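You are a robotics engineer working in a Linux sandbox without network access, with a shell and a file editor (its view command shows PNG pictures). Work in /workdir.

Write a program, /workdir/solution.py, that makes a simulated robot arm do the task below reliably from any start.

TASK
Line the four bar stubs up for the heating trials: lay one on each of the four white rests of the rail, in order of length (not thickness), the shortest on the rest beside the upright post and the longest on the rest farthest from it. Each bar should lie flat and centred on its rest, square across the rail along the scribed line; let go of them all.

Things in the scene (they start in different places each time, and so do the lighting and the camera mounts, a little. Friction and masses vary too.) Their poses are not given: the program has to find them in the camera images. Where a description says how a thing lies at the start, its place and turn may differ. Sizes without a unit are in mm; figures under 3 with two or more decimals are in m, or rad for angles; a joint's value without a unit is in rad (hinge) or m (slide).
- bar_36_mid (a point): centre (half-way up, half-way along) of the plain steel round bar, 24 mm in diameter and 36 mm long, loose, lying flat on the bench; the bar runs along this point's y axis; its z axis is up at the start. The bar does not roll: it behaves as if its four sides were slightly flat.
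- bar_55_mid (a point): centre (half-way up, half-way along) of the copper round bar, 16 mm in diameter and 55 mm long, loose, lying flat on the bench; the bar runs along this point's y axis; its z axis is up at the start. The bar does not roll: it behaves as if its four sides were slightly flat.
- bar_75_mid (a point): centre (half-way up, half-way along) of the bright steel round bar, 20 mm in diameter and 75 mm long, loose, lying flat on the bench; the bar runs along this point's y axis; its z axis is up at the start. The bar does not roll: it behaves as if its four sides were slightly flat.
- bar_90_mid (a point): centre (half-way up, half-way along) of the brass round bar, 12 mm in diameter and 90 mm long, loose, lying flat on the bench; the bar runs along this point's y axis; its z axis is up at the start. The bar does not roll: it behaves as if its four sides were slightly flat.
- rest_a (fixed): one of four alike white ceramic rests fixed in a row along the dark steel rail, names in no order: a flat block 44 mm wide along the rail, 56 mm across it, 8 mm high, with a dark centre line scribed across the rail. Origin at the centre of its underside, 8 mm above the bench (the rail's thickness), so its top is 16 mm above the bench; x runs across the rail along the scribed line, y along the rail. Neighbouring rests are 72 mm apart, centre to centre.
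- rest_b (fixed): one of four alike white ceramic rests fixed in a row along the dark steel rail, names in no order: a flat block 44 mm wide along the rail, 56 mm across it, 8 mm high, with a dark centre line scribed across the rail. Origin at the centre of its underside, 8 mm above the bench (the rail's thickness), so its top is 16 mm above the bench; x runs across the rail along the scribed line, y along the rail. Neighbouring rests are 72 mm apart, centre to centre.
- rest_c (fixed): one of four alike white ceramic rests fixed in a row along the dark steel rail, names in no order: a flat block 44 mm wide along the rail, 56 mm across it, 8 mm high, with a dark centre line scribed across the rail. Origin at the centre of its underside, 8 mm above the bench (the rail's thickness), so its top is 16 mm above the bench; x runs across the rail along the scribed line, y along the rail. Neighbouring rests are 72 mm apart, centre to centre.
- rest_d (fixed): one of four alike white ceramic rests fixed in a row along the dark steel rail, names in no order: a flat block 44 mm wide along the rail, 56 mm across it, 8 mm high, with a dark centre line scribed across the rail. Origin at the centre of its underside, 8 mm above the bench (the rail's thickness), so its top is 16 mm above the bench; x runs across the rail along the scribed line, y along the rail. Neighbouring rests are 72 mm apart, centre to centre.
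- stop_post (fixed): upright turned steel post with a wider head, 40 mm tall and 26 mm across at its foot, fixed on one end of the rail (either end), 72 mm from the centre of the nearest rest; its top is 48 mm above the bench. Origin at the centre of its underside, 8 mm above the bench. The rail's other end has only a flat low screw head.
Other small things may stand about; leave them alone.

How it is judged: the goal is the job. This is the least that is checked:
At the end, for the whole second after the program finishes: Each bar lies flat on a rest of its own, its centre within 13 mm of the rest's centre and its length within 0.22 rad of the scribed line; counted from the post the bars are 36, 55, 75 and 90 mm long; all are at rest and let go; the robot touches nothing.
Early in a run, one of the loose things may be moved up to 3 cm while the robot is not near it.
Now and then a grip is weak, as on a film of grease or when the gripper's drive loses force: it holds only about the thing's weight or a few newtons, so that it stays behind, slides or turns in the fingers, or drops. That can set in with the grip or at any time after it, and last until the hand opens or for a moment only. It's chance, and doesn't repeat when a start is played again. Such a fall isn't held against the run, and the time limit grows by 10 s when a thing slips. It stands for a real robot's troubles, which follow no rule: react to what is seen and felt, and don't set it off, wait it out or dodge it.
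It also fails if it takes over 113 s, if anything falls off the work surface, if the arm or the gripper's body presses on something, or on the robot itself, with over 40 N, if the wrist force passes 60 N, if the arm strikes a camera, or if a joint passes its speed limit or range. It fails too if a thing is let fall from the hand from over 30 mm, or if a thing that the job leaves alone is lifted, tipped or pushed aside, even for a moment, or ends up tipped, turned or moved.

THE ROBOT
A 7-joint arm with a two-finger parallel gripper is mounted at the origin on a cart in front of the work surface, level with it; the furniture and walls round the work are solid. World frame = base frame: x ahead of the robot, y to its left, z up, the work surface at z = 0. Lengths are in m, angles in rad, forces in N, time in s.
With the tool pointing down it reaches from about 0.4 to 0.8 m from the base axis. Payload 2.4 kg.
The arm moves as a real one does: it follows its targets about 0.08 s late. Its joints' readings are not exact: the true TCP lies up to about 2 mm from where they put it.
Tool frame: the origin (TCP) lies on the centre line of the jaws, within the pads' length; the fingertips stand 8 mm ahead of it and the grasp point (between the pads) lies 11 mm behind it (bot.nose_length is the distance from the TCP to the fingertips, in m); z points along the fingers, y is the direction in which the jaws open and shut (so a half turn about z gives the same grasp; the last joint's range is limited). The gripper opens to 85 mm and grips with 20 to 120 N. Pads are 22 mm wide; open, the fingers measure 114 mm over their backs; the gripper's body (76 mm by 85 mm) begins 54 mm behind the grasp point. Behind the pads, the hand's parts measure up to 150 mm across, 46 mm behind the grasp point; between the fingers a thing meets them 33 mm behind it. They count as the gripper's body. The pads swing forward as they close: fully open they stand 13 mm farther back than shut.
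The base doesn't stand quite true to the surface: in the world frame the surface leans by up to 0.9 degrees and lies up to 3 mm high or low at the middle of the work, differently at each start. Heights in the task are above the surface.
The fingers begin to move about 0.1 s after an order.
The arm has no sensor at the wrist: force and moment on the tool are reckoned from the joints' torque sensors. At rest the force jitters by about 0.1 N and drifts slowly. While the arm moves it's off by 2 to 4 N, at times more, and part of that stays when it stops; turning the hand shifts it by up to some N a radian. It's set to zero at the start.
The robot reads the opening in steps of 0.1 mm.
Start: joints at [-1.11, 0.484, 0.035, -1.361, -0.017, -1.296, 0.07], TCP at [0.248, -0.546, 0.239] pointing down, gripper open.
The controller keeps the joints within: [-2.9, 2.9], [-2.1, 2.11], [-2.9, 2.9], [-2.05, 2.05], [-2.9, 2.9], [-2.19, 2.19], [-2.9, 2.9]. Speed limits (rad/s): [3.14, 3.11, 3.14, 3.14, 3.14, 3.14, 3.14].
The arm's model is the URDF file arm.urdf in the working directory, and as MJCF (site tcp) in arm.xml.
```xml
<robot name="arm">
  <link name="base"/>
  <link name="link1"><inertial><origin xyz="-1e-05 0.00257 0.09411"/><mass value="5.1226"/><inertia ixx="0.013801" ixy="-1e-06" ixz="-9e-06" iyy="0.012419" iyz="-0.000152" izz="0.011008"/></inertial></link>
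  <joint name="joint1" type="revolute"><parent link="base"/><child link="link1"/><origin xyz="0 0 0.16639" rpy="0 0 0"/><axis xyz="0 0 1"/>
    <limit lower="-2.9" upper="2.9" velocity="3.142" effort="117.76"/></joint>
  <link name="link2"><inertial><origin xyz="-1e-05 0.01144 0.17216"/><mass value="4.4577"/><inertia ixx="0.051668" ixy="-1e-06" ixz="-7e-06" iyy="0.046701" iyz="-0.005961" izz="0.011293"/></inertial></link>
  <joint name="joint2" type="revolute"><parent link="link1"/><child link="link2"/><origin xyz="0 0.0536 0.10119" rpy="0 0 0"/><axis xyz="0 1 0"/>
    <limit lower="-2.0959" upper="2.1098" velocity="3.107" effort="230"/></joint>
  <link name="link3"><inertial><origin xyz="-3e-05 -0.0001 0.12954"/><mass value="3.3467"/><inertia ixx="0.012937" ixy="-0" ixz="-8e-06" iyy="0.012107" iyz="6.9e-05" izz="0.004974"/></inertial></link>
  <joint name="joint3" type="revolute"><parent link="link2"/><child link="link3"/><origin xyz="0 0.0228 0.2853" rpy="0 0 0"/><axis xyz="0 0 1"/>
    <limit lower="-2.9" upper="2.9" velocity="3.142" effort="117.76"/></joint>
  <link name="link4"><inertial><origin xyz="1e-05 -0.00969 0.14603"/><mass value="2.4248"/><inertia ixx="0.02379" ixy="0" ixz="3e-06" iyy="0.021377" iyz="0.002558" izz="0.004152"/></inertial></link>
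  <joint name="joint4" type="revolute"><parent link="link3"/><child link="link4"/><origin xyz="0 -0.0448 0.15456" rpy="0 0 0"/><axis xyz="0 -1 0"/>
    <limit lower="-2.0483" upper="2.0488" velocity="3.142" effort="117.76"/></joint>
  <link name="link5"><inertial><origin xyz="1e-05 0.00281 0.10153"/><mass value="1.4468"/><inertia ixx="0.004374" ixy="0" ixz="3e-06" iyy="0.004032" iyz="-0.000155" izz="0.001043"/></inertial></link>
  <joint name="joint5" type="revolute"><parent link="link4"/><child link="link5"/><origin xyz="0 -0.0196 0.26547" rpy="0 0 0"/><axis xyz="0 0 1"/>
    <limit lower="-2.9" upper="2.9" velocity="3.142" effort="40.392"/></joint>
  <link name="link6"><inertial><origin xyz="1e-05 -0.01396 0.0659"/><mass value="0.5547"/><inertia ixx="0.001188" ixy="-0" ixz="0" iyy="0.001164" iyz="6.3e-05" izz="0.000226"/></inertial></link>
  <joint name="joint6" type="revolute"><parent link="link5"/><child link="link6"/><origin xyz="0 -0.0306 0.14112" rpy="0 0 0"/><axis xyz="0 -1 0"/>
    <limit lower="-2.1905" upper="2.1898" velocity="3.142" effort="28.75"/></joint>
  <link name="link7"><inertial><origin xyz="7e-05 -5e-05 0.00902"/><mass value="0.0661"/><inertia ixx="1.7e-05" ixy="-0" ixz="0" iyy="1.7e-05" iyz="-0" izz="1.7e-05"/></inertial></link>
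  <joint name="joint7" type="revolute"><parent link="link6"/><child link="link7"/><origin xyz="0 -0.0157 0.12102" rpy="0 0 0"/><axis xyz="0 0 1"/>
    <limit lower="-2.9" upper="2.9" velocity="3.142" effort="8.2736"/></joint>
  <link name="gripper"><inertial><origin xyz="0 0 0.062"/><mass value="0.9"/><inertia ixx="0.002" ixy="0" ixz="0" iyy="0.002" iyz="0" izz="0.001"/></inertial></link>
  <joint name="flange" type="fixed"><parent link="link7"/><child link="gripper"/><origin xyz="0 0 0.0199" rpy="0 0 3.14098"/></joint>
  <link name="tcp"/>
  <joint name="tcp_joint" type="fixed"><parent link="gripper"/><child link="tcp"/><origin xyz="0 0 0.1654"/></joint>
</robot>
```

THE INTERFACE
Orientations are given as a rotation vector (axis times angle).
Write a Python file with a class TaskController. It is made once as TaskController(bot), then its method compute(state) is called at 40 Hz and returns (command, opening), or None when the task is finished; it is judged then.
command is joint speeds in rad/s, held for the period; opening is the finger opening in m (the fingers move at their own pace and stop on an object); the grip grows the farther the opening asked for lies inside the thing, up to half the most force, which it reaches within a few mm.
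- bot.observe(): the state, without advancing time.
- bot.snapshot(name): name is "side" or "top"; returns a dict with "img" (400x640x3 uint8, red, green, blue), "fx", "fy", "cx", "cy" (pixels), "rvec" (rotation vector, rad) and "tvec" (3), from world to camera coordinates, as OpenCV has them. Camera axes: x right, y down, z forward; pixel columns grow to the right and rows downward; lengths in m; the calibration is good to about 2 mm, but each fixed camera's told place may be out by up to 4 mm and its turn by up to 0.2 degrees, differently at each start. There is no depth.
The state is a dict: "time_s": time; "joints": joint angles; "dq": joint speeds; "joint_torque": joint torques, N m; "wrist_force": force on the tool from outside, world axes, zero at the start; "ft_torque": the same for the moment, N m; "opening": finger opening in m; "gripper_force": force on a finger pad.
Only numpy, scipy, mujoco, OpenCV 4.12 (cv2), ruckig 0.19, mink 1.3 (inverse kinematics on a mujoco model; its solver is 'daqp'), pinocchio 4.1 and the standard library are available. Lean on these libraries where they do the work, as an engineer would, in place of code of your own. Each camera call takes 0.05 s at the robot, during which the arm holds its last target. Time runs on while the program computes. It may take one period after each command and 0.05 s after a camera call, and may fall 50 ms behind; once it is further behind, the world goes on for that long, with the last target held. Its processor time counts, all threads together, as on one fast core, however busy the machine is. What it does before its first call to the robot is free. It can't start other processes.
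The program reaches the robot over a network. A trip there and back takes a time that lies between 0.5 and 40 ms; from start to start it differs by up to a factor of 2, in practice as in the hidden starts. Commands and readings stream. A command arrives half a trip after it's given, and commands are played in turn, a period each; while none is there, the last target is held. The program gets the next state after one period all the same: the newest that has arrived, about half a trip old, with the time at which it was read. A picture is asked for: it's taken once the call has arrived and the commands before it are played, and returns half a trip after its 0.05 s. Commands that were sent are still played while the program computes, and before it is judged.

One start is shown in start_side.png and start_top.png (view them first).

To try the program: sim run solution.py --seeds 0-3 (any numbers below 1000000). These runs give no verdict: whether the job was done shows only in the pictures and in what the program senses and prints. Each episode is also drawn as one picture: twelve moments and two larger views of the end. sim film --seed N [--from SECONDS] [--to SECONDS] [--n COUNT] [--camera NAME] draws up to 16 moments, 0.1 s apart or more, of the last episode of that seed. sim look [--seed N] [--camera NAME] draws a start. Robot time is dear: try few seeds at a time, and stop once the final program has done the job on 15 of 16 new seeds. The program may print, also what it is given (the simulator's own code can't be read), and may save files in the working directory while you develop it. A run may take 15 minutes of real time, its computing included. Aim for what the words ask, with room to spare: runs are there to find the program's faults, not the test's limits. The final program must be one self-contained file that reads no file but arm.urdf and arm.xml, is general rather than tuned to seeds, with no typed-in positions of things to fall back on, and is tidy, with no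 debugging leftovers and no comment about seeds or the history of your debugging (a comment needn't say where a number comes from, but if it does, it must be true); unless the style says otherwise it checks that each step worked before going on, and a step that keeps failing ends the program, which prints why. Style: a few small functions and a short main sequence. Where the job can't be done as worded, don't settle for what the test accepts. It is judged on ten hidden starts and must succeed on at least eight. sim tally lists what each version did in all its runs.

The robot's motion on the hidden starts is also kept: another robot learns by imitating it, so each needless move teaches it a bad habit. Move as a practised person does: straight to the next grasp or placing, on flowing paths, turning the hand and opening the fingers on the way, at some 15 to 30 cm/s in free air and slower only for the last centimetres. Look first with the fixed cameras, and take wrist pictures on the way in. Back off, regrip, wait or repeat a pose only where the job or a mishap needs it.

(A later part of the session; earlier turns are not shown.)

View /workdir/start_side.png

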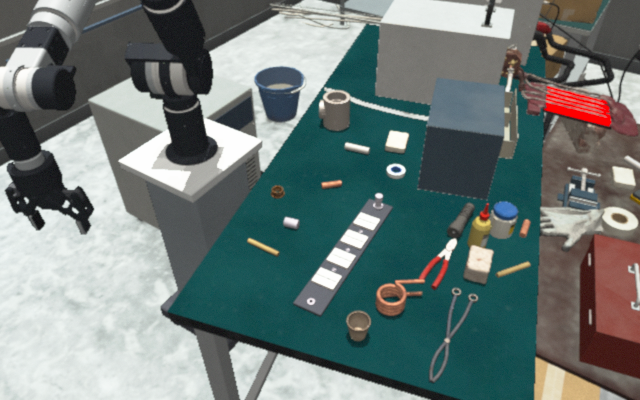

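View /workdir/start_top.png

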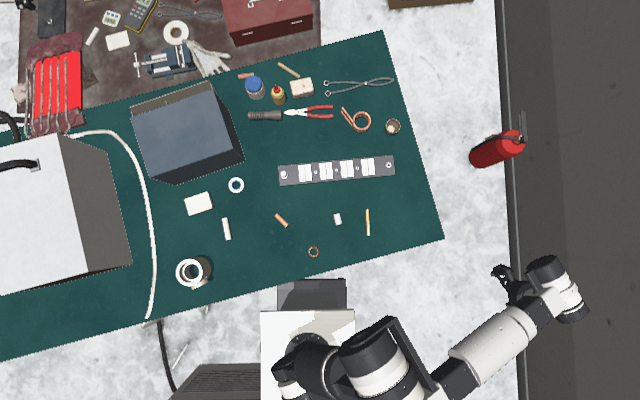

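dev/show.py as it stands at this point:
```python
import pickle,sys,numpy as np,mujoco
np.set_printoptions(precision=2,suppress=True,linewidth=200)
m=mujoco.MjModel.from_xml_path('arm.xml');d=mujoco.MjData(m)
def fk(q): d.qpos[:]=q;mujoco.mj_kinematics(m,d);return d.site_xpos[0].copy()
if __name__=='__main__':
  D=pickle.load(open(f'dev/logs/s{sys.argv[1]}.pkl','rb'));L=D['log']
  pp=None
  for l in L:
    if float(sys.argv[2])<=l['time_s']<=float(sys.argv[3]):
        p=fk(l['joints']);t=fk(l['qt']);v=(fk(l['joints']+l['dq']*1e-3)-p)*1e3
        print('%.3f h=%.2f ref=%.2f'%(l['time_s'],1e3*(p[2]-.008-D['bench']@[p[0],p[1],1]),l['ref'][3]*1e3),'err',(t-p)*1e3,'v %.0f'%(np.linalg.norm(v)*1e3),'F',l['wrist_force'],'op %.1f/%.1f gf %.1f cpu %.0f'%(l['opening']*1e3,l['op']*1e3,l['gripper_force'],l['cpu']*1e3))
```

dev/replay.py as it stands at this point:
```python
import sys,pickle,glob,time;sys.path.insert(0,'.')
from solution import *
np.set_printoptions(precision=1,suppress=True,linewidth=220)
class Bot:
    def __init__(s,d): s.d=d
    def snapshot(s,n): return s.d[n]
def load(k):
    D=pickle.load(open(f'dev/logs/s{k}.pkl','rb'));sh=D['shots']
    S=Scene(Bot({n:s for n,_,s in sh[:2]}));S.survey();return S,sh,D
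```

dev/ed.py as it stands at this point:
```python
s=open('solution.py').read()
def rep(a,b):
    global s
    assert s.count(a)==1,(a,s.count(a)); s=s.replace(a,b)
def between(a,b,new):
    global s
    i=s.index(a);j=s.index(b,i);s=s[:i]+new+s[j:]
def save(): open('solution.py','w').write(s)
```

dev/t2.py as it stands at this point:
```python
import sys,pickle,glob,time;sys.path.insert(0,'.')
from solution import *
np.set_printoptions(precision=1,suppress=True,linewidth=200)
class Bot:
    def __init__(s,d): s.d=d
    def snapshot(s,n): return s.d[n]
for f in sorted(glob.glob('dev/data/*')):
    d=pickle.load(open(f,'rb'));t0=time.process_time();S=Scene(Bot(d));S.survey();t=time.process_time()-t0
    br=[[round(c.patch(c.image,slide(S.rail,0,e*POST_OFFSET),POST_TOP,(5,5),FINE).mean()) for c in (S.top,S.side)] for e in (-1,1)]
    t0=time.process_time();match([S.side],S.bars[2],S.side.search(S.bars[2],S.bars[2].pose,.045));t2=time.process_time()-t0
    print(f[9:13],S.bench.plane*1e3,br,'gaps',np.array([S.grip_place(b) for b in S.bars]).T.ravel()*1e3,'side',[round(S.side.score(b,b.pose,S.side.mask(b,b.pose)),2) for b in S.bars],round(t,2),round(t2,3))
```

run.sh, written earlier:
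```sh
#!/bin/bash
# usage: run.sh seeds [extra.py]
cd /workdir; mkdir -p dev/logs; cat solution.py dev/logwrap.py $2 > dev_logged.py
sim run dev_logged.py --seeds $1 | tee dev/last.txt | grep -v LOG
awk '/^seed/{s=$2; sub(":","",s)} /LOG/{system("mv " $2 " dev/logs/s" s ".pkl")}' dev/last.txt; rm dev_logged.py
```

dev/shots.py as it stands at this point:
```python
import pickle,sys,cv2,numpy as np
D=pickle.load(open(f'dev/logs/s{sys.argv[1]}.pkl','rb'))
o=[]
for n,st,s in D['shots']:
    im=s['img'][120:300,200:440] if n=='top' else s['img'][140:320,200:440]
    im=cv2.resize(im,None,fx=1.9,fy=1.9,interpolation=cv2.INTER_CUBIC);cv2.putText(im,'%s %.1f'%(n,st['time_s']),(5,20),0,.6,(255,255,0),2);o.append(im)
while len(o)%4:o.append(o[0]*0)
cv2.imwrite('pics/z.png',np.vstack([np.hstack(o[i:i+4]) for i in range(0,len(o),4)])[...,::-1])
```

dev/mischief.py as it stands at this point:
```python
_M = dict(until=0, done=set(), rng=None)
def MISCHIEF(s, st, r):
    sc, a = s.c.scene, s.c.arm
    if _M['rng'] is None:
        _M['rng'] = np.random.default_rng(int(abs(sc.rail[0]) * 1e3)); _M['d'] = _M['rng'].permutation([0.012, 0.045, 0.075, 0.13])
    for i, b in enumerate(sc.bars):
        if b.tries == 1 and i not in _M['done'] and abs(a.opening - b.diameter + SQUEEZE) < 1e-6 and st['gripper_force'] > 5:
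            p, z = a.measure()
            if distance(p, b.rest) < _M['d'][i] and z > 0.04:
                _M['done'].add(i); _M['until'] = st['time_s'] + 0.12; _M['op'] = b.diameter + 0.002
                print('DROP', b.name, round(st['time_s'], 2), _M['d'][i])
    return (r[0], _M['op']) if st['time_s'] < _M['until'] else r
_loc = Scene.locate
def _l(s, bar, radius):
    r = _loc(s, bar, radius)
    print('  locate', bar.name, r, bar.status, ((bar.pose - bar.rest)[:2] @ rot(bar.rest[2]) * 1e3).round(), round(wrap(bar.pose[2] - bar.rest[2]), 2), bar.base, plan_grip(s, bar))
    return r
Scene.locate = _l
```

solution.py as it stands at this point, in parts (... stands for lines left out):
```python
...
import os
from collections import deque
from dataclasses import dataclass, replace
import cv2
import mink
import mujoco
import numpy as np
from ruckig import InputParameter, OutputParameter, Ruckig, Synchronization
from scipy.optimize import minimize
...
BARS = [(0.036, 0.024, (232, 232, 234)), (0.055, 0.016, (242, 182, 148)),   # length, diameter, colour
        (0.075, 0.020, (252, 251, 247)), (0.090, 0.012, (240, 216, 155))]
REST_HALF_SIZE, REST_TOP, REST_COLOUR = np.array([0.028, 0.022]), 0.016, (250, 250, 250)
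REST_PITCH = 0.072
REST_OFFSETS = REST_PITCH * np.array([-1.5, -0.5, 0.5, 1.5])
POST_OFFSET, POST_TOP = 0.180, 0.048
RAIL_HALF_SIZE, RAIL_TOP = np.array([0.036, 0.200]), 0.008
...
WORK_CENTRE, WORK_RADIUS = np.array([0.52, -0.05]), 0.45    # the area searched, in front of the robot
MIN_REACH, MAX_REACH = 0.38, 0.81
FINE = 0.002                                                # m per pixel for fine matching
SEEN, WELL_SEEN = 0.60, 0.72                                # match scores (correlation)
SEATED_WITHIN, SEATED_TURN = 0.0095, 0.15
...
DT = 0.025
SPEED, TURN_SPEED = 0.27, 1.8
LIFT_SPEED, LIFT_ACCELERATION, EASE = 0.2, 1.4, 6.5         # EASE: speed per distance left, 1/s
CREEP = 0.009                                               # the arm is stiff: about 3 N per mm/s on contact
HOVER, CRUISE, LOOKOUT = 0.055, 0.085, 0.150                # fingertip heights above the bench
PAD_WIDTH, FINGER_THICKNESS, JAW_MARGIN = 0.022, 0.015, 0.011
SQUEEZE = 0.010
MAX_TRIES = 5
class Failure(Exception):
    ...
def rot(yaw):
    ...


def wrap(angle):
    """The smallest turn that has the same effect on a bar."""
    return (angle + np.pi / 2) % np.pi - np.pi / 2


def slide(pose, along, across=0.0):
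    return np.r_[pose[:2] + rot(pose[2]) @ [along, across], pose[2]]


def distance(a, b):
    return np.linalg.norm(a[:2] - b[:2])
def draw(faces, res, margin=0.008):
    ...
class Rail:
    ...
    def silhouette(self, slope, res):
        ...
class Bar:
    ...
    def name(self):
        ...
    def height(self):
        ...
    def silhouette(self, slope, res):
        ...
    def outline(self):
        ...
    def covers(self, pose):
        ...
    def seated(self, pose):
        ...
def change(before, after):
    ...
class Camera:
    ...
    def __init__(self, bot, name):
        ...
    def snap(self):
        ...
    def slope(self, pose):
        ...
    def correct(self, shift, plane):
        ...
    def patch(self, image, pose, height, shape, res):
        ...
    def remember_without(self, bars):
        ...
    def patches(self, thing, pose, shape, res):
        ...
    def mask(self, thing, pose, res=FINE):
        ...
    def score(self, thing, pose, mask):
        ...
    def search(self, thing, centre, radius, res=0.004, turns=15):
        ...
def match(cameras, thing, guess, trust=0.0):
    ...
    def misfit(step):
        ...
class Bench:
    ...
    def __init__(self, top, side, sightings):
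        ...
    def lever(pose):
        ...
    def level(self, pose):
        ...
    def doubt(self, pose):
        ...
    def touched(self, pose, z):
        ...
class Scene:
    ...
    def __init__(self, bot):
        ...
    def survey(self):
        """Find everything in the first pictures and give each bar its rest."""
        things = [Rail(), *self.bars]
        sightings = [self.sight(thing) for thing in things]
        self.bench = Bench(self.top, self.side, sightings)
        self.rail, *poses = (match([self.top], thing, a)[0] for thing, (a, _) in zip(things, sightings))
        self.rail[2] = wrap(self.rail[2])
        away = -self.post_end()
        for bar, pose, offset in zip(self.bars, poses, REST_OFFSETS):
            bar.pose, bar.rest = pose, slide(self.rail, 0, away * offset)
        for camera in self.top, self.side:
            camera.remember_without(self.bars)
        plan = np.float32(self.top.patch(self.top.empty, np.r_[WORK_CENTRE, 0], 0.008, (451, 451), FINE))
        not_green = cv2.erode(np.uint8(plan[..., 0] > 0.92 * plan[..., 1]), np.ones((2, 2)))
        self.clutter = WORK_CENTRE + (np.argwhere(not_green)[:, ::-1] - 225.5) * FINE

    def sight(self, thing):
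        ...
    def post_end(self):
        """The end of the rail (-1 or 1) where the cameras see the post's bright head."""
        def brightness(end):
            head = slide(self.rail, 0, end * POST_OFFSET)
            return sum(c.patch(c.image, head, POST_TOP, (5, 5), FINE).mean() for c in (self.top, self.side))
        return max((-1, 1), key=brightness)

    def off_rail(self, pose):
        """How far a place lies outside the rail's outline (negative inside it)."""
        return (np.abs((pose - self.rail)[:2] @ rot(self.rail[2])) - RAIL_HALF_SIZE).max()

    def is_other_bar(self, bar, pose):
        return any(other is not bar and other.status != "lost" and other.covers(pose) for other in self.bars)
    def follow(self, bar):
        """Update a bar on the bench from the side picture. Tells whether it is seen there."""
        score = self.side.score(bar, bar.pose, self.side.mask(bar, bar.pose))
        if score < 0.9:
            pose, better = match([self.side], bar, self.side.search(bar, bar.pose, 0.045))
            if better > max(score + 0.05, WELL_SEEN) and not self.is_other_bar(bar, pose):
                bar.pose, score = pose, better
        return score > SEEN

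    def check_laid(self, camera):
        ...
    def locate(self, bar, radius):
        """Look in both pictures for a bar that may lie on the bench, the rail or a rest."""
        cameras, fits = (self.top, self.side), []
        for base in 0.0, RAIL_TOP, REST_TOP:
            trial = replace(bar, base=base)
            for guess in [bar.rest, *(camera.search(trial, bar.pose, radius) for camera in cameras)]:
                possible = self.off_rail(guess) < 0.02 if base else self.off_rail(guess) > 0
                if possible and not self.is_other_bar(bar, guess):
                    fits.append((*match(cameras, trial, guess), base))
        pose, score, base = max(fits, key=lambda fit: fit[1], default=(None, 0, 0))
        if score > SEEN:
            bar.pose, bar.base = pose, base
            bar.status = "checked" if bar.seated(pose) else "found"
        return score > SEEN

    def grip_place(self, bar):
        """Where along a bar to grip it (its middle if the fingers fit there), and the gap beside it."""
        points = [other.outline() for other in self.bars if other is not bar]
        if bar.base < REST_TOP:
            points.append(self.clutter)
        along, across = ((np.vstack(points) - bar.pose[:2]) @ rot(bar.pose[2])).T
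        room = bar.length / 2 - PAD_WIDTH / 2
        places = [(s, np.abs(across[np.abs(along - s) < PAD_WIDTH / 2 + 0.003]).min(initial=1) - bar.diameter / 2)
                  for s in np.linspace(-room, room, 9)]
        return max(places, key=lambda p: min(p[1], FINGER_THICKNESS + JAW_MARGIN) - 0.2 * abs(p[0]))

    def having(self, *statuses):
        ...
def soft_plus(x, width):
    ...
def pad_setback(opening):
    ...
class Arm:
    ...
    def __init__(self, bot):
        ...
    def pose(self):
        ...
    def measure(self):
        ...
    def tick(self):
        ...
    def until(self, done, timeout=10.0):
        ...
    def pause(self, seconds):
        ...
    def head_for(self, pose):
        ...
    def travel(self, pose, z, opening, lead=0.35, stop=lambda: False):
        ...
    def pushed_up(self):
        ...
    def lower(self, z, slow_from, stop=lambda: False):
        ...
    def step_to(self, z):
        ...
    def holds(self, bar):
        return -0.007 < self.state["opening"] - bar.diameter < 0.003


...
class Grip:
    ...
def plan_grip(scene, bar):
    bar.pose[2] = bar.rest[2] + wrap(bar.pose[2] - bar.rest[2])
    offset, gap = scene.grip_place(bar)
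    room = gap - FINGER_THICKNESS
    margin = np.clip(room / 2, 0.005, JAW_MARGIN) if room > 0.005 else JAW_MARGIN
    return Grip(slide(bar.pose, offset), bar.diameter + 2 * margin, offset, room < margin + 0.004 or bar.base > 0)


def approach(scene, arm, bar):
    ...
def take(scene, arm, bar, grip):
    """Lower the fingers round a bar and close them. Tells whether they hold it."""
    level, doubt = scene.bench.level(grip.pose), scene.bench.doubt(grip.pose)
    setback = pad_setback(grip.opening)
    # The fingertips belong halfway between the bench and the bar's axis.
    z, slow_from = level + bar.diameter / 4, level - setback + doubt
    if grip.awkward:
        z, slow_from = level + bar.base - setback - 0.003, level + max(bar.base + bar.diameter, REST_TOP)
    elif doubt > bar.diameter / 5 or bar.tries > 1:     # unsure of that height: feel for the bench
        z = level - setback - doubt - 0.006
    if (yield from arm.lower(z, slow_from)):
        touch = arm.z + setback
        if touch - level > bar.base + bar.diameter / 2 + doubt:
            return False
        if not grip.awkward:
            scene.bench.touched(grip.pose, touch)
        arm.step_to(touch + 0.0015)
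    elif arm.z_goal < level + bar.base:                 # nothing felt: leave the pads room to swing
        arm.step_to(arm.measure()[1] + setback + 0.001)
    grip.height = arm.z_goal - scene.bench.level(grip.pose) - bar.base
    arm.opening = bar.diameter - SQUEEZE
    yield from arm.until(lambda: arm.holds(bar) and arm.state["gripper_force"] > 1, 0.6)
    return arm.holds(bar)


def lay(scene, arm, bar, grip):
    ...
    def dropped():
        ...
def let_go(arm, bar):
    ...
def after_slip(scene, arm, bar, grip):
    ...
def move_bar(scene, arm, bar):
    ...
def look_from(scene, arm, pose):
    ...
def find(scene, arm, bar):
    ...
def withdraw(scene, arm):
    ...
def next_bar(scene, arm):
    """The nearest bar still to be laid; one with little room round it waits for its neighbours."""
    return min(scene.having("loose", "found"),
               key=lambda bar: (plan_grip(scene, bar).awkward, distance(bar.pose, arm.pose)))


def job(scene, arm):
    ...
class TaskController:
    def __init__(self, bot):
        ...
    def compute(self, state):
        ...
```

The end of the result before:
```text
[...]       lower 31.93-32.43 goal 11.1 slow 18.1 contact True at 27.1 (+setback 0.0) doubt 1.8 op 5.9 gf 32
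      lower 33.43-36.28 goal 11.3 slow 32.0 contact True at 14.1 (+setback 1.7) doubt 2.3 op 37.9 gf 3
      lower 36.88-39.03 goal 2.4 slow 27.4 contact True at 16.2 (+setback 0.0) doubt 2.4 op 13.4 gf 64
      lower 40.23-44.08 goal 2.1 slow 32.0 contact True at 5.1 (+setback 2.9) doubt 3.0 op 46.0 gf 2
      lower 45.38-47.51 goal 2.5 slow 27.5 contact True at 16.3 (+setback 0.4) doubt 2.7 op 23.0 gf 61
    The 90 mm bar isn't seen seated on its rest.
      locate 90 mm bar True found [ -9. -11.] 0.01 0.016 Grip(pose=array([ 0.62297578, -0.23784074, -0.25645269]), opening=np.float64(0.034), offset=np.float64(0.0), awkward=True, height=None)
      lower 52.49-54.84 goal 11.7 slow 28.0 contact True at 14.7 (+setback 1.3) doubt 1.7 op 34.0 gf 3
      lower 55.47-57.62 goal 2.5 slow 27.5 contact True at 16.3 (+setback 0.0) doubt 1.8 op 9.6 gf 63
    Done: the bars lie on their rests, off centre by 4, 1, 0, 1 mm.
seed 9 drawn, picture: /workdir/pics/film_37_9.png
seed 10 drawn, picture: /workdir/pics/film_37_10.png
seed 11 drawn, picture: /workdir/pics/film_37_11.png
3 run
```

```bash
cd /workdir; python dev/show.py 10 33.5 34.5 | awk 'NR%2==0' | cut -c1-130;python dev/show.py 10 40.1 41 | awk 'NR%2==0' | cut -c1-130; python - <<'E'
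import sys;sys.path.insert(0,'dev')
from replay import *
S,sh,D=load(10);o=[]
for n,st,s in sh:
    if n=='top' and st['time_s']>10 and len(o)<5:
        side=[x for m,t,x in sh if m=='side' and abs(t['time_s']-st['time_s'])<.2][0]
        im=np.hstack([c.patch(i['img'],S.rail+[0,0,np.pi/2],.02,(200,600),.0006) for c,i in((S.top,s),(S.side,side))]).copy();cv2.putText(im,'%.1f'%st['time_s'],(3,14),0,.5,(255,255,0),1);o.append(im)
cv2.imwrite('pics/z.png',np.vstack(o)[...,::-1])
E
```

View /workdir/pics/z.png

```text
33.542 h=13.62 ref=12.00 err [-0.25  0.17 -1.62] v 9 F [-2.36 -2.62  0.6 ] op 46.0/46.0 gf 0.1 cpu 0
33.592 h=13.17 ref=11.55 err [-0.25  0.18 -1.62] v 8 F [-1.77 -2.72  0.56] op 46.0/46.0 gf 0.0 cpu 1
33.642 h=12.87 ref=17.28 err [-0.3   0.18  4.42] v 2 F [-2.75 -2.16  6.68] op 46.0/14.0 gf 3.0 cpu 2
33.692 h=12.85 ref=17.28 err [-0.26  0.17  4.43] v 5 F [-2.25 -2.14  7.54] op 46.0/14.0 gf 3.8 cpu 0
33.742 h=14.11 ref=17.28 err [0.28 0.19 3.17] v 42 F [-0.68 -2.99  0.42] op 46.0/14.0 gf 0.1 cpu 0
33.792 h=15.68 ref=17.28 err [0.62 0.19 1.61] v 25 F [-1.33 -2.48  0.11] op 41.3/14.0 gf 0.3 cpu 1
33.842 h=16.43 ref=17.28 err [0.61 0.2  0.85] v 7 F [-0.84 -2.35 -0.28] op 34.0/14.0 gf 0.4 cpu 1
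33.892 h=16.79 ref=17.28 err [0.59 0.28 0.49] v 7 F [-1.61 -3.2   5.56] op 27.3/14.0 gf 54.1 cpu 0
33.942 h=16.95 ref=17.28 err [0.56 0.28 0.34] v 1 F [-0.87 -3.5   1.02] op 27.1/14.0 gf 53.0 cpu 0
33.992 h=16.95 ref=17.28 err [0.54 0.26 0.33] v 1 F [-0.96 -3.5   0.91] op 27.1/14.0 gf 53.0 cpu 1
34.042 h=16.98 ref=17.28 err [0.48 0.26 0.31] v 2 F [-0.94 -3.42  0.41] op 27.1/14.0 gf 53.0 cpu 1
34.092 h=17.02 ref=17.28 err [0.4  0.26 0.27] v 4 F [-0.77 -3.38 -0.13] op 27.1/14.0 gf 53.0 cpu 0
34.142 h=17.07 ref=17.28 err [0.31 0.26 0.22] v 2 F [-0.69 -3.28 -0.45] op 27.1/14.0 gf 53.0 cpu 0
34.192 h=17.12 ref=17.28 err [0.23 0.26 0.16] v 2 F [-0.51 -3.29 -0.48] op 27.1/14.0 gf 53.0 cpu 0
34.242 h=17.20 ref=17.20 err [0.23 0.27 0.  ] v 4 F [-0.72 -3.52 -0.55] op 27.1/46.0 gf 53.0 cpu 1
34.292 h=17.36 ref=17.20 err [ 0.15  0.27 -0.16] v 3 F [-0.66 -3.76 -0.39] op 27.1/46.0 gf 53.0 cpu 0
34.342 h=17.50 ref=17.20 err [ 0.05  0.28 -0.3 ] v 3 F [-0.36 -3.52 -0.34] op 27.1/46.0 gf 53.0 cpu 0
34.392 h=17.62 ref=19.82 err [-0.04  0.29  2.2 ] v 7 F [-0.59 -3.73  0.94] op 31.9/46.0 gf 0.0 cpu 1
34.442 h=17.99 ref=25.95 err [-0.1   0.29  7.96] v 16 F [-0.3  -4.07  0.46] op 39.1/46.0 gf 0.0 cpu 0
34.492 h=19.82 ref=35.32 err [ 0.4   0.33 15.51] v 63 F [-0.28 -4.47 -0.88] op 45.5/46.0 gf 0.0 cpu 1
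40.125 h=13.67 ref=12.08 err [-0.28 -0.03 -1.59] v 9 F [-0.64 -2.16 -0.71] op 42.0/42.0 gf 0.0 cpu 1
40.175 h=13.23 ref=11.63 err [-0.28 -0.03 -1.59] v 10 F [-0.61 -2.21 -0.68] op 42.0/42.0 gf 0.0 cpu 0
40.225 h=13.01 ref=16.84 err [-0.29 -0.04  3.83] v 2 F [-1.98 -1.88  6.46] op 42.0/10.0 gf 3.6 cpu 0
40.275 h=13.28 ref=16.84 err [-0.12 -0.06  3.56] v 24 F [-0.57 -2.26 -1.64] op 42.0/10.0 gf 0.0 cpu 0
40.325 h=14.71 ref=16.84 err [ 0.38 -0.15  2.13] v 26 F [ 0.15 -0.35 -1.52] op 40.6/10.0 gf 0.3 cpu 1
40.375 h=15.71 ref=16.84 err [ 0.5  -0.01  1.13] v 18 F [-0.73 -1.48  5.85] op 33.9/10.0 gf 24.6 cpu 0
40.425 h=16.10 ref=16.84 err [ 0.53 -0.06  0.74] v 5 F [-0.75 -2.16 -4.37] op 32.8/10.0 gf 60.6 cpu 1
40.475 h=16.11 ref=16.84 err [ 0.55 -0.02  0.73] v 3 F [-0.5  -2.56 -4.2 ] op 32.8/10.0 gf 60.6 cpu 0
40.525 h=16.17 ref=16.84 err [ 0.58 -0.04  0.67] v 3 F [ 0.03 -2.65 -3.42] op 32.8/10.0 gf 60.6 cpu 1
40.575 h=16.16 ref=16.84 err [ 0.66 -0.04  0.68] v 3 F [-0.18 -2.55 -3.46] op 32.8/10.0 gf 60.6 cpu 0
40.625 h=16.13 ref=16.84 err [ 0.71 -0.04  0.71] v 2 F [-0.27 -2.38 -3.55] op 32.8/10.0 gf 60.6 cpu 0
40.675 h=16.20 ref=16.84 err [ 0.68 -0.05  0.64] v 4 F [-0.43 -2.44 -3.49] op 32.8/10.0 gf 60.6 cpu 0
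40.725 h=16.42 ref=16.84 err [ 0.5  -0.01  0.42] v 5 F [-0.46 -2.52 -3.23] op 32.8/10.0 gf 60.6 cpu 1
40.775 h=16.68 ref=16.84 err [0.28 0.01 0.16] v 5 F [-0.92 -2.27 -3.12] op 32.8/10.0 gf 60.6 cpu 0
40.825 h=16.93 ref=19.44 err [0.1  0.06 2.51] v 7 F [-0.84 -2.16 -3.09] op 32.8/42.0 gf 60.6 cpu 0
40.875 h=17.28 ref=25.57 err [0.11 0.05 8.29] v 16 F [-0.74 -2.4  -4.02] op 32.8/42.0 gf 60.6 cpu 0
40.925 h=19.01 ref=34.94 err [ 0.68  0.02 15.93] v 64 F [-0.68 -2.15 -4.79] op 34.3/42.0 gf 17.1 cpu 0
40.975 h=24.04 ref=44.94 err [ 1.22  0.05 20.9 ] v 139 F [-0.28 -2.2  -2.44] op 40.9/42.0 gf 0.0 cpu 1
```

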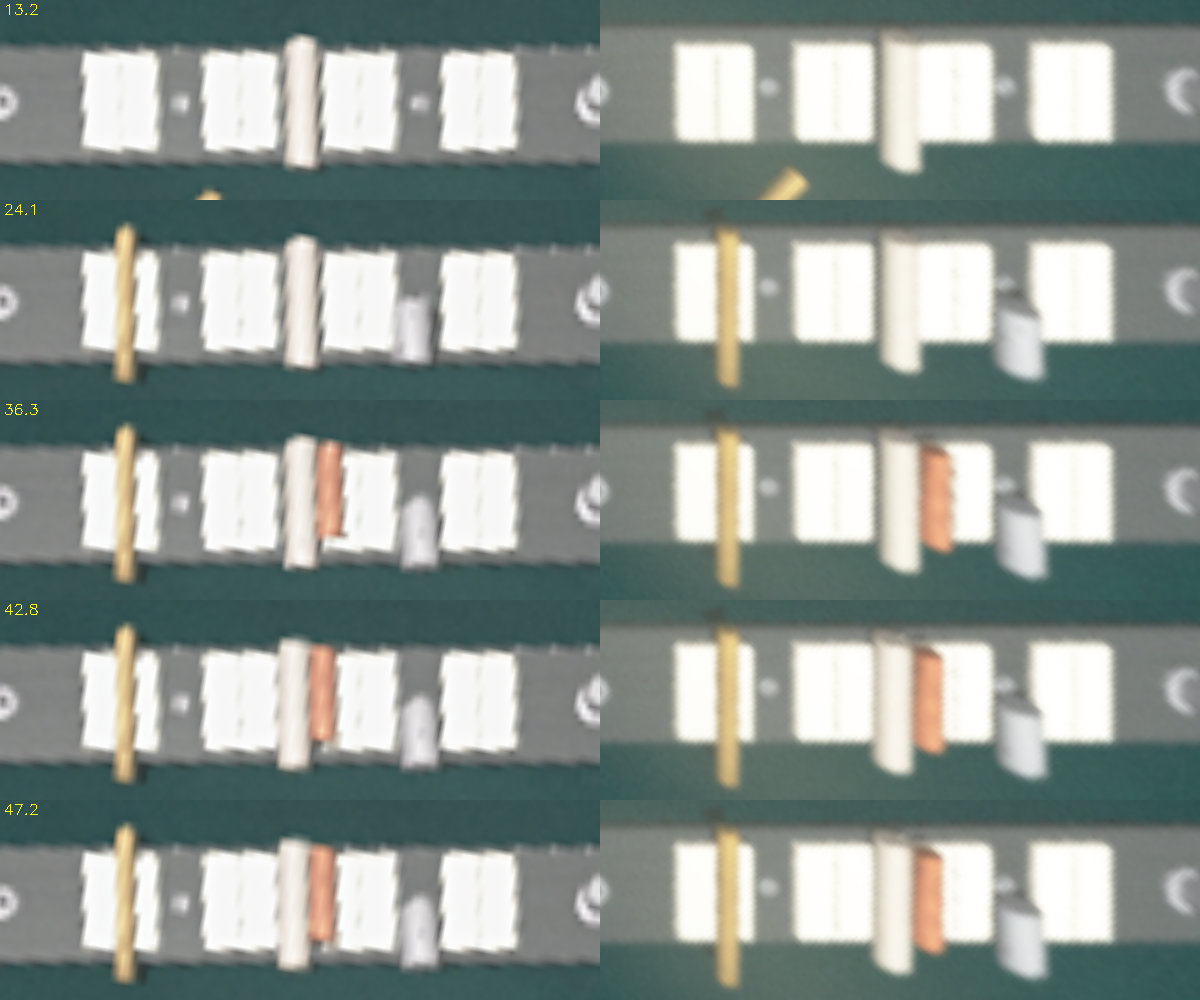

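```bash
cd /workdir; python - <<'E'
import sys;sys.path.insert(0,'dev')
from ed import *
rep("    bar.pose[2] = bar.rest[2] + wrap(bar.pose[2] - bar.rest[2])\n","")
rep('''def slide(''','''def facing(pose, other):
    """The same pose of a bar, written with the yaw nearest to another pose's."""
    return np.r_[pose[:2], other[2] + wrap(pose[2] - other[2])]


def slide(''')
rep("""            bar.pose, bar.rest = pose, slide(self.rail, 0, away * offset)
""","""            bar.pose, bar.rest = facing(pose, self.rail), slide(self.rail, 0, away * offset)
""")
rep("bar.pose, score = pose, better","bar.pose, score = facing(pose, bar.pose), better")
rep("bar.pose, bar.base = pose, base","bar.pose, bar.base = facing(pose, bar.rest), base")
between("        plan = np.float32(self.top.patch","    def sight",'''        self.clutter = self.find_clutter()

''')
rep("    def off_rail(",'''    def find_clutter(self):
        """Points of the green bench that something other than a bar stands on."""
        n = int(WORK_RADIUS / FINE)
        plan = self.top.patch(self.top.empty, np.r_[WORK_CENTRE, 0], RAIL_TOP, (2 * n + 1,) * 2, FINE)
        green = np.uint8(plan[..., 0] < 0.92 * plan[..., 1])
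        edge = max(cv2.findContours(green, cv2.RETR_EXTERNAL, cv2.CHAIN_APPROX_SIMPLE)[0], key=cv2.contourArea)
        bench = cv2.fillConvexPoly(np.zeros_like(green), cv2.convexHull(edge), 1)
        things = cv2.morphologyEx(bench & (1 - green), cv2.MORPH_OPEN, np.ones((3, 3)))
        return WORK_CENTRE + (np.argwhere(things)[:, ::-1] - n) * FINE

    def off_rail(''')
rep("room < margin + 0.004 or","room < margin + 0.008 or")
rep("min(p[1], FINGER_THICKNESS + JAW_MARGIN) - 0.2","min(p[1], FINGER_THICKNESS + JAW_MARGIN) - 0.2")
rep("        if not grip.awkward:\n","        if not grip.awkward and touch - level < doubt + 0.003:\n")
rep("bar.diameter < 0.003","bar.diameter < 0.007")
rep('["gripper_force"] > 1,','["gripper_force"] > 5,')
between('    """The nearest bar still','def job(','''    """A bar that fell on the rail, else the nearest one with room round it."""
    return min(scene.having("loose", "found"),
               key=lambda bar: (bar.base == 0, plan_grip(scene, bar).awkward, distance(bar.pose, arm.pose)))


''')
save()
E
OMP_NUM_THREADS=1 python dev/t2.py | sed 's/\[\[.*gaps//; s/side.*//'; sed -i 's/b.diameter + 0.002/b.diameter + 0.001/; s/st\[.time_s.\] + 0.12/st["time_s"] + 0.2/' dev/mischief.py;  dev/run.sh 10 dev/mischief.py | cut -c1-130; dev/run.sh 12-14 dev/mischief.py | cut -c1-130
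```

```text
s000 [-5.  10.3  1.9]  [  0.    0.    0.    0.  167.6  88.9 191.5 603.6] 
s001 [-10.3  -1.5  -1.1]  [  0.    0.    0.    0.   44.  149.6  48.4 116.3] 
s002 [ 3.8 12.9 -0.2]  [  0.    0.    0.    0.  104.3 992.   75.5  52.9] 
s003 [ 8.9 -3.6 -1. ]  [  0.    0.    0.    0.  263.9  96.5  71.2 265.5] 
s004 [-7.7  6.6  0.2]  [  0.    0.    0.    0.  233.1 615.8 129.9  85.2] 
s005 [-2.7 16.   0.8]  [  0.    0.    0.    0.  100.2 177.7 140.9 107.5] 
s006 [-9.  -0.2  1.3]  [  0.    0.    0.    0.  345.1  51.4  79.7 194. ] 
s007 [3.1 9.3 1.4]  [  0.    0.    0.    0.   83.3 177.8 535.3  57.8] 
s008 [-2.7 -1.2 -0.8]  [  0.    0.    0.    0.  266.3  69.3  76.6 994. ] 
s009 [-6.9  1.1  1. ]  [  0.    0.    0.    0.   91.6 175.5 137.5 231.8] 
s010 [-9.6 12.7  2.2]  [  0.    0.    0.    0.  124.6 131.6 166.3 346.1] 
s011 [ 3.8 -0.3 -0.8]  [  0.    0.    0.    0.  178.  169.  412.7  93. ] 
s012 [ 7.4 -4.5  0. ]  [  0.    0.    0.    0.  248.7 501.3 192.  123.7] 
s013 [-11.6   5.9   2. ]  [  0.    0.    0.    0.   92.4 198.  468.5 235.5] 
s014 [ 5.1 -7.6 -1.7]  [  0.    0.    0.    0.   77.5 119.5 162.4  62.8] 
s015 [-1.2  8.4 -0.2]  [  0.    0.    0.    0.  988.  164.3 161.8  60.6] 
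s016 [-1.1 -8.2 -0.1]  [  0.    0.    0.    0.   58.4  46.9  64.2 156.8] 
s017 [ 1.7  9.4 -0.9]  [  0.    0.    0.    0.  206.9 102.8 427.5 226.8] 
s018 [0.2 8.  1.4]  [  0.    0.    0.    0.  130.1 120.7 243.4  71. ] 
s019 [ 2.1  5.5 -1.1]  [  0.    0.    0.    0.   82.7 207.  141.8 162.5] 
seed 10: ran (43.57 s, 0.56 s of it while the program computed)
  peaks (forces smoothed over 0.04 s; joint_speed as a share of its limit): {'wrist_N': 22.21, 'joint_speed': 0.58}
  printed:
      lower 1.54-3.02 goal -13.1 slow 4.5 contact True at 0.2 (+setback 1.3) doubt 5.8 op 34.0 gf 4
    DROP 90 mm bar 4.2 0.13
      lower 4.45-4.58 goal 11.6 slow 18.6 contact False at 85.7 (+setback 0.1) doubt 2.6 op 4.6 gf 0
    The 90 mm bar slipped out of the hand.
      locate 90 mm bar True found [-84.  23.] 0.74 0.0 Grip(pose=array([ 0.56329955, -0.19511963,  0.54145825]), opening=np.float6
      lower 8.42-8.98 goal 5.0 slow -0.6 contact False at 6.4 (+setback 2.3) doubt 1.7 op 42.0 gf 0
    DROP 75 mm bar 10.31 0.045
      lower 10.26-10.68 goal 15.0 slow 22.0 contact False at 35.6 (+setback 0.0) doubt 2.9 op 12.7 gf 0
    The 75 mm bar slipped out of the hand.
      locate 75 mm bar True found [-2. 32.] -0.01 0.008 Grip(pose=array([ 0.65936859, -0.13254039, -0.2065551 ]), opening=0.041999
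      lower 14.82-17.54 goal 2.7 slow 28.0 contact True at 12.1 (+setback 2.3) doubt 3.0 op 42.0 gf 3
      lower 18.22-20.29 goal 8.9 slow 33.9 contact True at 23.7 (+setback 0.1) doubt 2.9 op 17.6 gf 63
      lower 21.17-22.59 goal -9.4 slow 0.8 contact True at -2.3 (+setback 1.3) doubt 2.1 op 34.0 gf 3
      lower 23.57-24.69 goal 11.2 slow 18.2 contact True at 17.2 (+setback 0.0) doubt 1.7 op 9.4 gf 63
      lower 26.29-26.85 goal 6.0 slow -0.9 contact False at 8.0 (+setback 2.9) doubt 2.0 op 46.0 gf 0
    DROP 36 mm bar 28.0 0.075
      lower 28.10-28.38 goal 16.0 slow 23.0 contact False at 61.4 (+setback 0.1) doubt 2.3 op 16.6 gf 0
    The 36 mm bar slipped out of the hand.
      locate 36 mm bar True found [-64.  75.] -0.09 0.0 Grip(pose=array([ 0.63524756,  0.06336481, -0.28267264]), opening=np.float
      lower 32.62-34.17 goal -11.3 slow -0.6 contact True at -4.6 (+setback 2.9) doubt 2.4 op 46.0 gf 3
      lower 35.07-36.17 goal 11.0 slow 18.0 contact True at 17.2 (+setback 0.4) doubt 1.4 op 22.8 gf 63
      lower 38.15-38.67 goal 4.0 slow 0.7 contact False at 5.5 (+setback 1.7) doubt 2.4 op 37.9 gf 0
    DROP 55 mm bar 40.65 0.012
      lower 40.42-40.90 goal 14.0 slow 21.0 contact True at 30.9 (+setback 0.1) doubt 1.3 op 17.0 gf 13
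    Done: the bars lie on their rests, off centre by 5, 4, 3, 4 mm.
seed 10 drawn, picture: /workdir/pics/film_38_10.png
1 run
seed 12: ran (42.84 s, 0.98 s of it while the program computed)
  peaks (forces smoothed over 0.04 s; joint_speed as a share of its limit): {'wrist_N': 24.81, 'joint_speed': 0.58}
  printed:
      lower 1.94-3.36 goal -12.9 slow 4.3 contact True at 0.7 (+setback 1.3) doubt 5.6 op 34.0 gf 3
    DROP 90 mm bar 4.71 0.045
      lower 4.63-5.11 goal 11.6 slow 18.6 contact False at 29.7 (+setback 0.1) doubt 2.1 op 4.6 gf 0
    The 90 mm bar slipped out of the hand.
      locate 90 mm bar True found [25. 64.] -1.43 0.016 Grip(pose=array([ 0.68543172, -0.09148144, -1.6154089 ]), opening=np.float
      lower 9.37-11.82 goal 11.7 slow 28.0 contact True at 14.5 (+setback 1.3) doubt 2.5 op 34.0 gf 3
      lower 13.17-15.29 goal 2.3 slow 27.3 contact True at 16.8 (+setback 0.0) doubt 2.1 op 9.4 gf 64
      lower 16.59-17.18 goal 5.0 slow 0.1 contact False at 6.9 (+setback 2.3) doubt 2.3 op 42.0 gf 0
    DROP 75 mm bar 18.6 0.012
      lower 18.40-18.95 goal 15.0 slow 22.0 contact True at 29.6 (+setback 0.1) doubt 2.4 op 16.9 gf 52
      lower 20.55-21.18 goal 4.0 slow 0.4 contact False at 5.6 (+setback 1.7) doubt 2.1 op 37.9 gf 0
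    DROP 55 mm bar 22.83 0.075
      lower 22.88-23.21 goal 14.0 slow 21.0 contact False at 49.3 (+setback 0.0) doubt 2.8 op 8.6 gf 0
    The 55 mm bar slipped out of the hand.
      locate 55 mm bar True found [ 20. -41.] -0.01 0.008 Grip(pose=array([ 0.68707473, -0.051888  , -0.19620362]), opening=0.038,
      lower 27.15-27.60 goal 3.3 slow 24.0 contact True at 33.2 (+setback 1.8) doubt 2.7 op 38.1 gf 15
    The grip on the 55 mm bar missed.
      locate 55 mm bar True found [ 20. -41.] -0.02 0.008 Grip(pose=array([ 0.68693955, -0.05188968, -0.20056418]), opening=0.038,
      lower 31.07-31.52 goal 3.3 slow 24.0 contact True at 33.3 (+setback 1.8) doubt 2.7 op 38.1 gf 15
    The grip on the 55 mm bar missed.
      locate 55 mm bar True found [ 20. -41.] -0.02 0.008 Grip(pose=array([ 0.68699514, -0.05182927, -0.19838414]), opening=0.038,
      lower 35.02-35.47 goal 3.3 slow 24.0 contact True at 33.2 (+setback 1.8) doubt 2.7 op 38.1 gf 14
    The grip on the 55 mm bar missed.
      locate 55 mm bar True found [ 20. -41.] -0.01 0.008 Grip(pose=array([ 0.68692973, -0.05194565, -0.19293324]), opening=0.038,
      lower 38.94-39.39 goal 3.3 slow 24.0 contact True at 33.2 (+setback 1.8) doubt 2.7 op 38.1 gf 14
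    The grip on the 55 mm bar missed.
      locate 55 mm bar True found [ 20. -41.] -0.01 0.008 Grip(pose=array([ 0.68693417, -0.05200077, -0.19526672]), opening=0.038,
    Stopped: the 55 mm bar is not on its rest after 5 tries.
seed 13: ran (45.9 s, 0.69 s of it while the program computed)
  peaks (forces smoothed over 0.04 s; joint_speed as a share of its limit): {'wrist_N': 16.66, 'joint_speed': 0.4}
  printed:
      lower 1.64-3.45 goal -12.9 slow 4.3 contact True at -3.0 (+setback 1.3) doubt 5.6 op 34.0 gf 5
    DROP 90 mm bar 5.1 0.045
      lower 5.05-5.47 goal 11.4 slow 18.4 contact False at 34.1 (+setback 0.1) doubt 2.9 op 4.6 gf 0
    The 90 mm bar slipped out of the hand.
      locate 90 mm bar True found [29. 32.] -0.0 0.008 Grip(pose=array([ 0.72363579, -0.15157043, -0.13707751]), opening=np.float6
      lower 9.88-12.46 goal 3.7 slow 20.0 contact False at 5.7 (+setback 1.3) doubt 3.4 op 34.0 gf 0
      lower 13.13-15.28 goal 1.3 slow 26.3 contact True at 15.9 (+setback 0.0) doubt 3.1 op 9.0 gf 65
      lower 16.83-17.42 goal 5.0 slow -0.5 contact False at 6.7 (+setback 2.3) doubt 1.8 op 42.0 gf 0
    DROP 75 mm bar 18.84 0.075
      lower 18.89-19.22 goal 15.0 slow 22.0 contact False at 50.0 (+setback 0.0) doubt 3.0 op 12.7 gf 0
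    The 75 mm bar slipped out of the hand.
      locate 75 mm bar True found [ 3. 32.] 0.04 0.008 Grip(pose=array([ 0.68155792, -0.07300231, -0.09071815]), opening=0.0419999
      lower 23.38-25.95 goal 2.7 slow 28.0 contact True at 13.4 (+setback 2.3) doubt 3.2 op 42.0 gf 3
      lower 26.65-28.73 goal 10.2 slow 35.2 contact True at 24.8 (+setback 0.1) doubt 3.0 op 17.0 gf 62
      lower 30.10-30.66 goal 6.0 slow -0.5 contact False at 7.7 (+setback 2.9) doubt 2.4 op 46.0 gf 0
    DROP 36 mm bar 31.78 0.13
      lower 32.06-32.16 goal 15.9 slow 22.9 contact False at 86.2 (+setback 0.1) doubt 3.5 op 16.6 gf 0
    The 36 mm bar slipped out of the hand.
      locate 36 mm bar True found [-59. -72.] -0.16 0.0 Grip(pose=array([ 0.62618799, -0.02529452, -0.29516084]), opening=np.float
      lower 35.88-37.35 goal -11.8 slow -0.0 contact True at -3.5 (+setback 2.9) doubt 2.9 op 46.0 gf 3
      lower 38.17-39.33 goal 11.4 slow 18.4 contact True at 17.3 (+setback 0.4) doubt 1.7 op 22.8 gf 63
      lower 40.62-41.28 goal 4.0 slow 0.5 contact False at 5.8 (+setback 1.7) doubt 2.3 op 37.9 gf 0
    DROP 55 mm bar 42.83 0.012
      lower 42.63-43.21 goal 14.0 slow 21.0 contact True at 27.8 (+setback 0.0) doubt 1.6 op 12.8 gf 47
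    Done: the bars lie on their rests, off centre by 3, 1, 1, 1 mm.
seed 14: stopped at 8.25 s: the force at the wrist passed 60 N (8.25 s, 0.26 s of it while the program computed)
  peaks (forces smoothed over 0.04 s; joint_speed as a share of its limit): {'wrist_N': 64.26, 'joint_speed': 0.48}
  printed:
      lower 1.84-3.26 goal -13.8 slow 3.2 contact True at -1.0 (+setback 2.3) doubt 5.5 op 42.0 gf 3
    DROP 75 mm bar 4.86 0.012
      lower 4.68-5.21 goal 11.6 slow 18.6 contact True at 26.5 (+setback 0.1) doubt 2.7 op 17.1 gf 60
      lower 6.16-6.72 goal 6.0 slow -1.0 contact False at 7.3 (+setback 2.9) doubt 1.9 op 46.0 gf 0
    DROP 36 mm bar 7.89 0.045
      lower 7.82-8.22 goal 16.0 slow 23.0 contact True at 39.5 (+setback 0.4) doubt 2.8 op 23.8 gf 49
seed 12 drawn, picture: /workdir/pics/film_41_12.png
seed 13 drawn, picture: /workdir/pics/film_41_13.png
seed 14 drawn, picture: /workdir/pics/film_41_14.png
3 run
```

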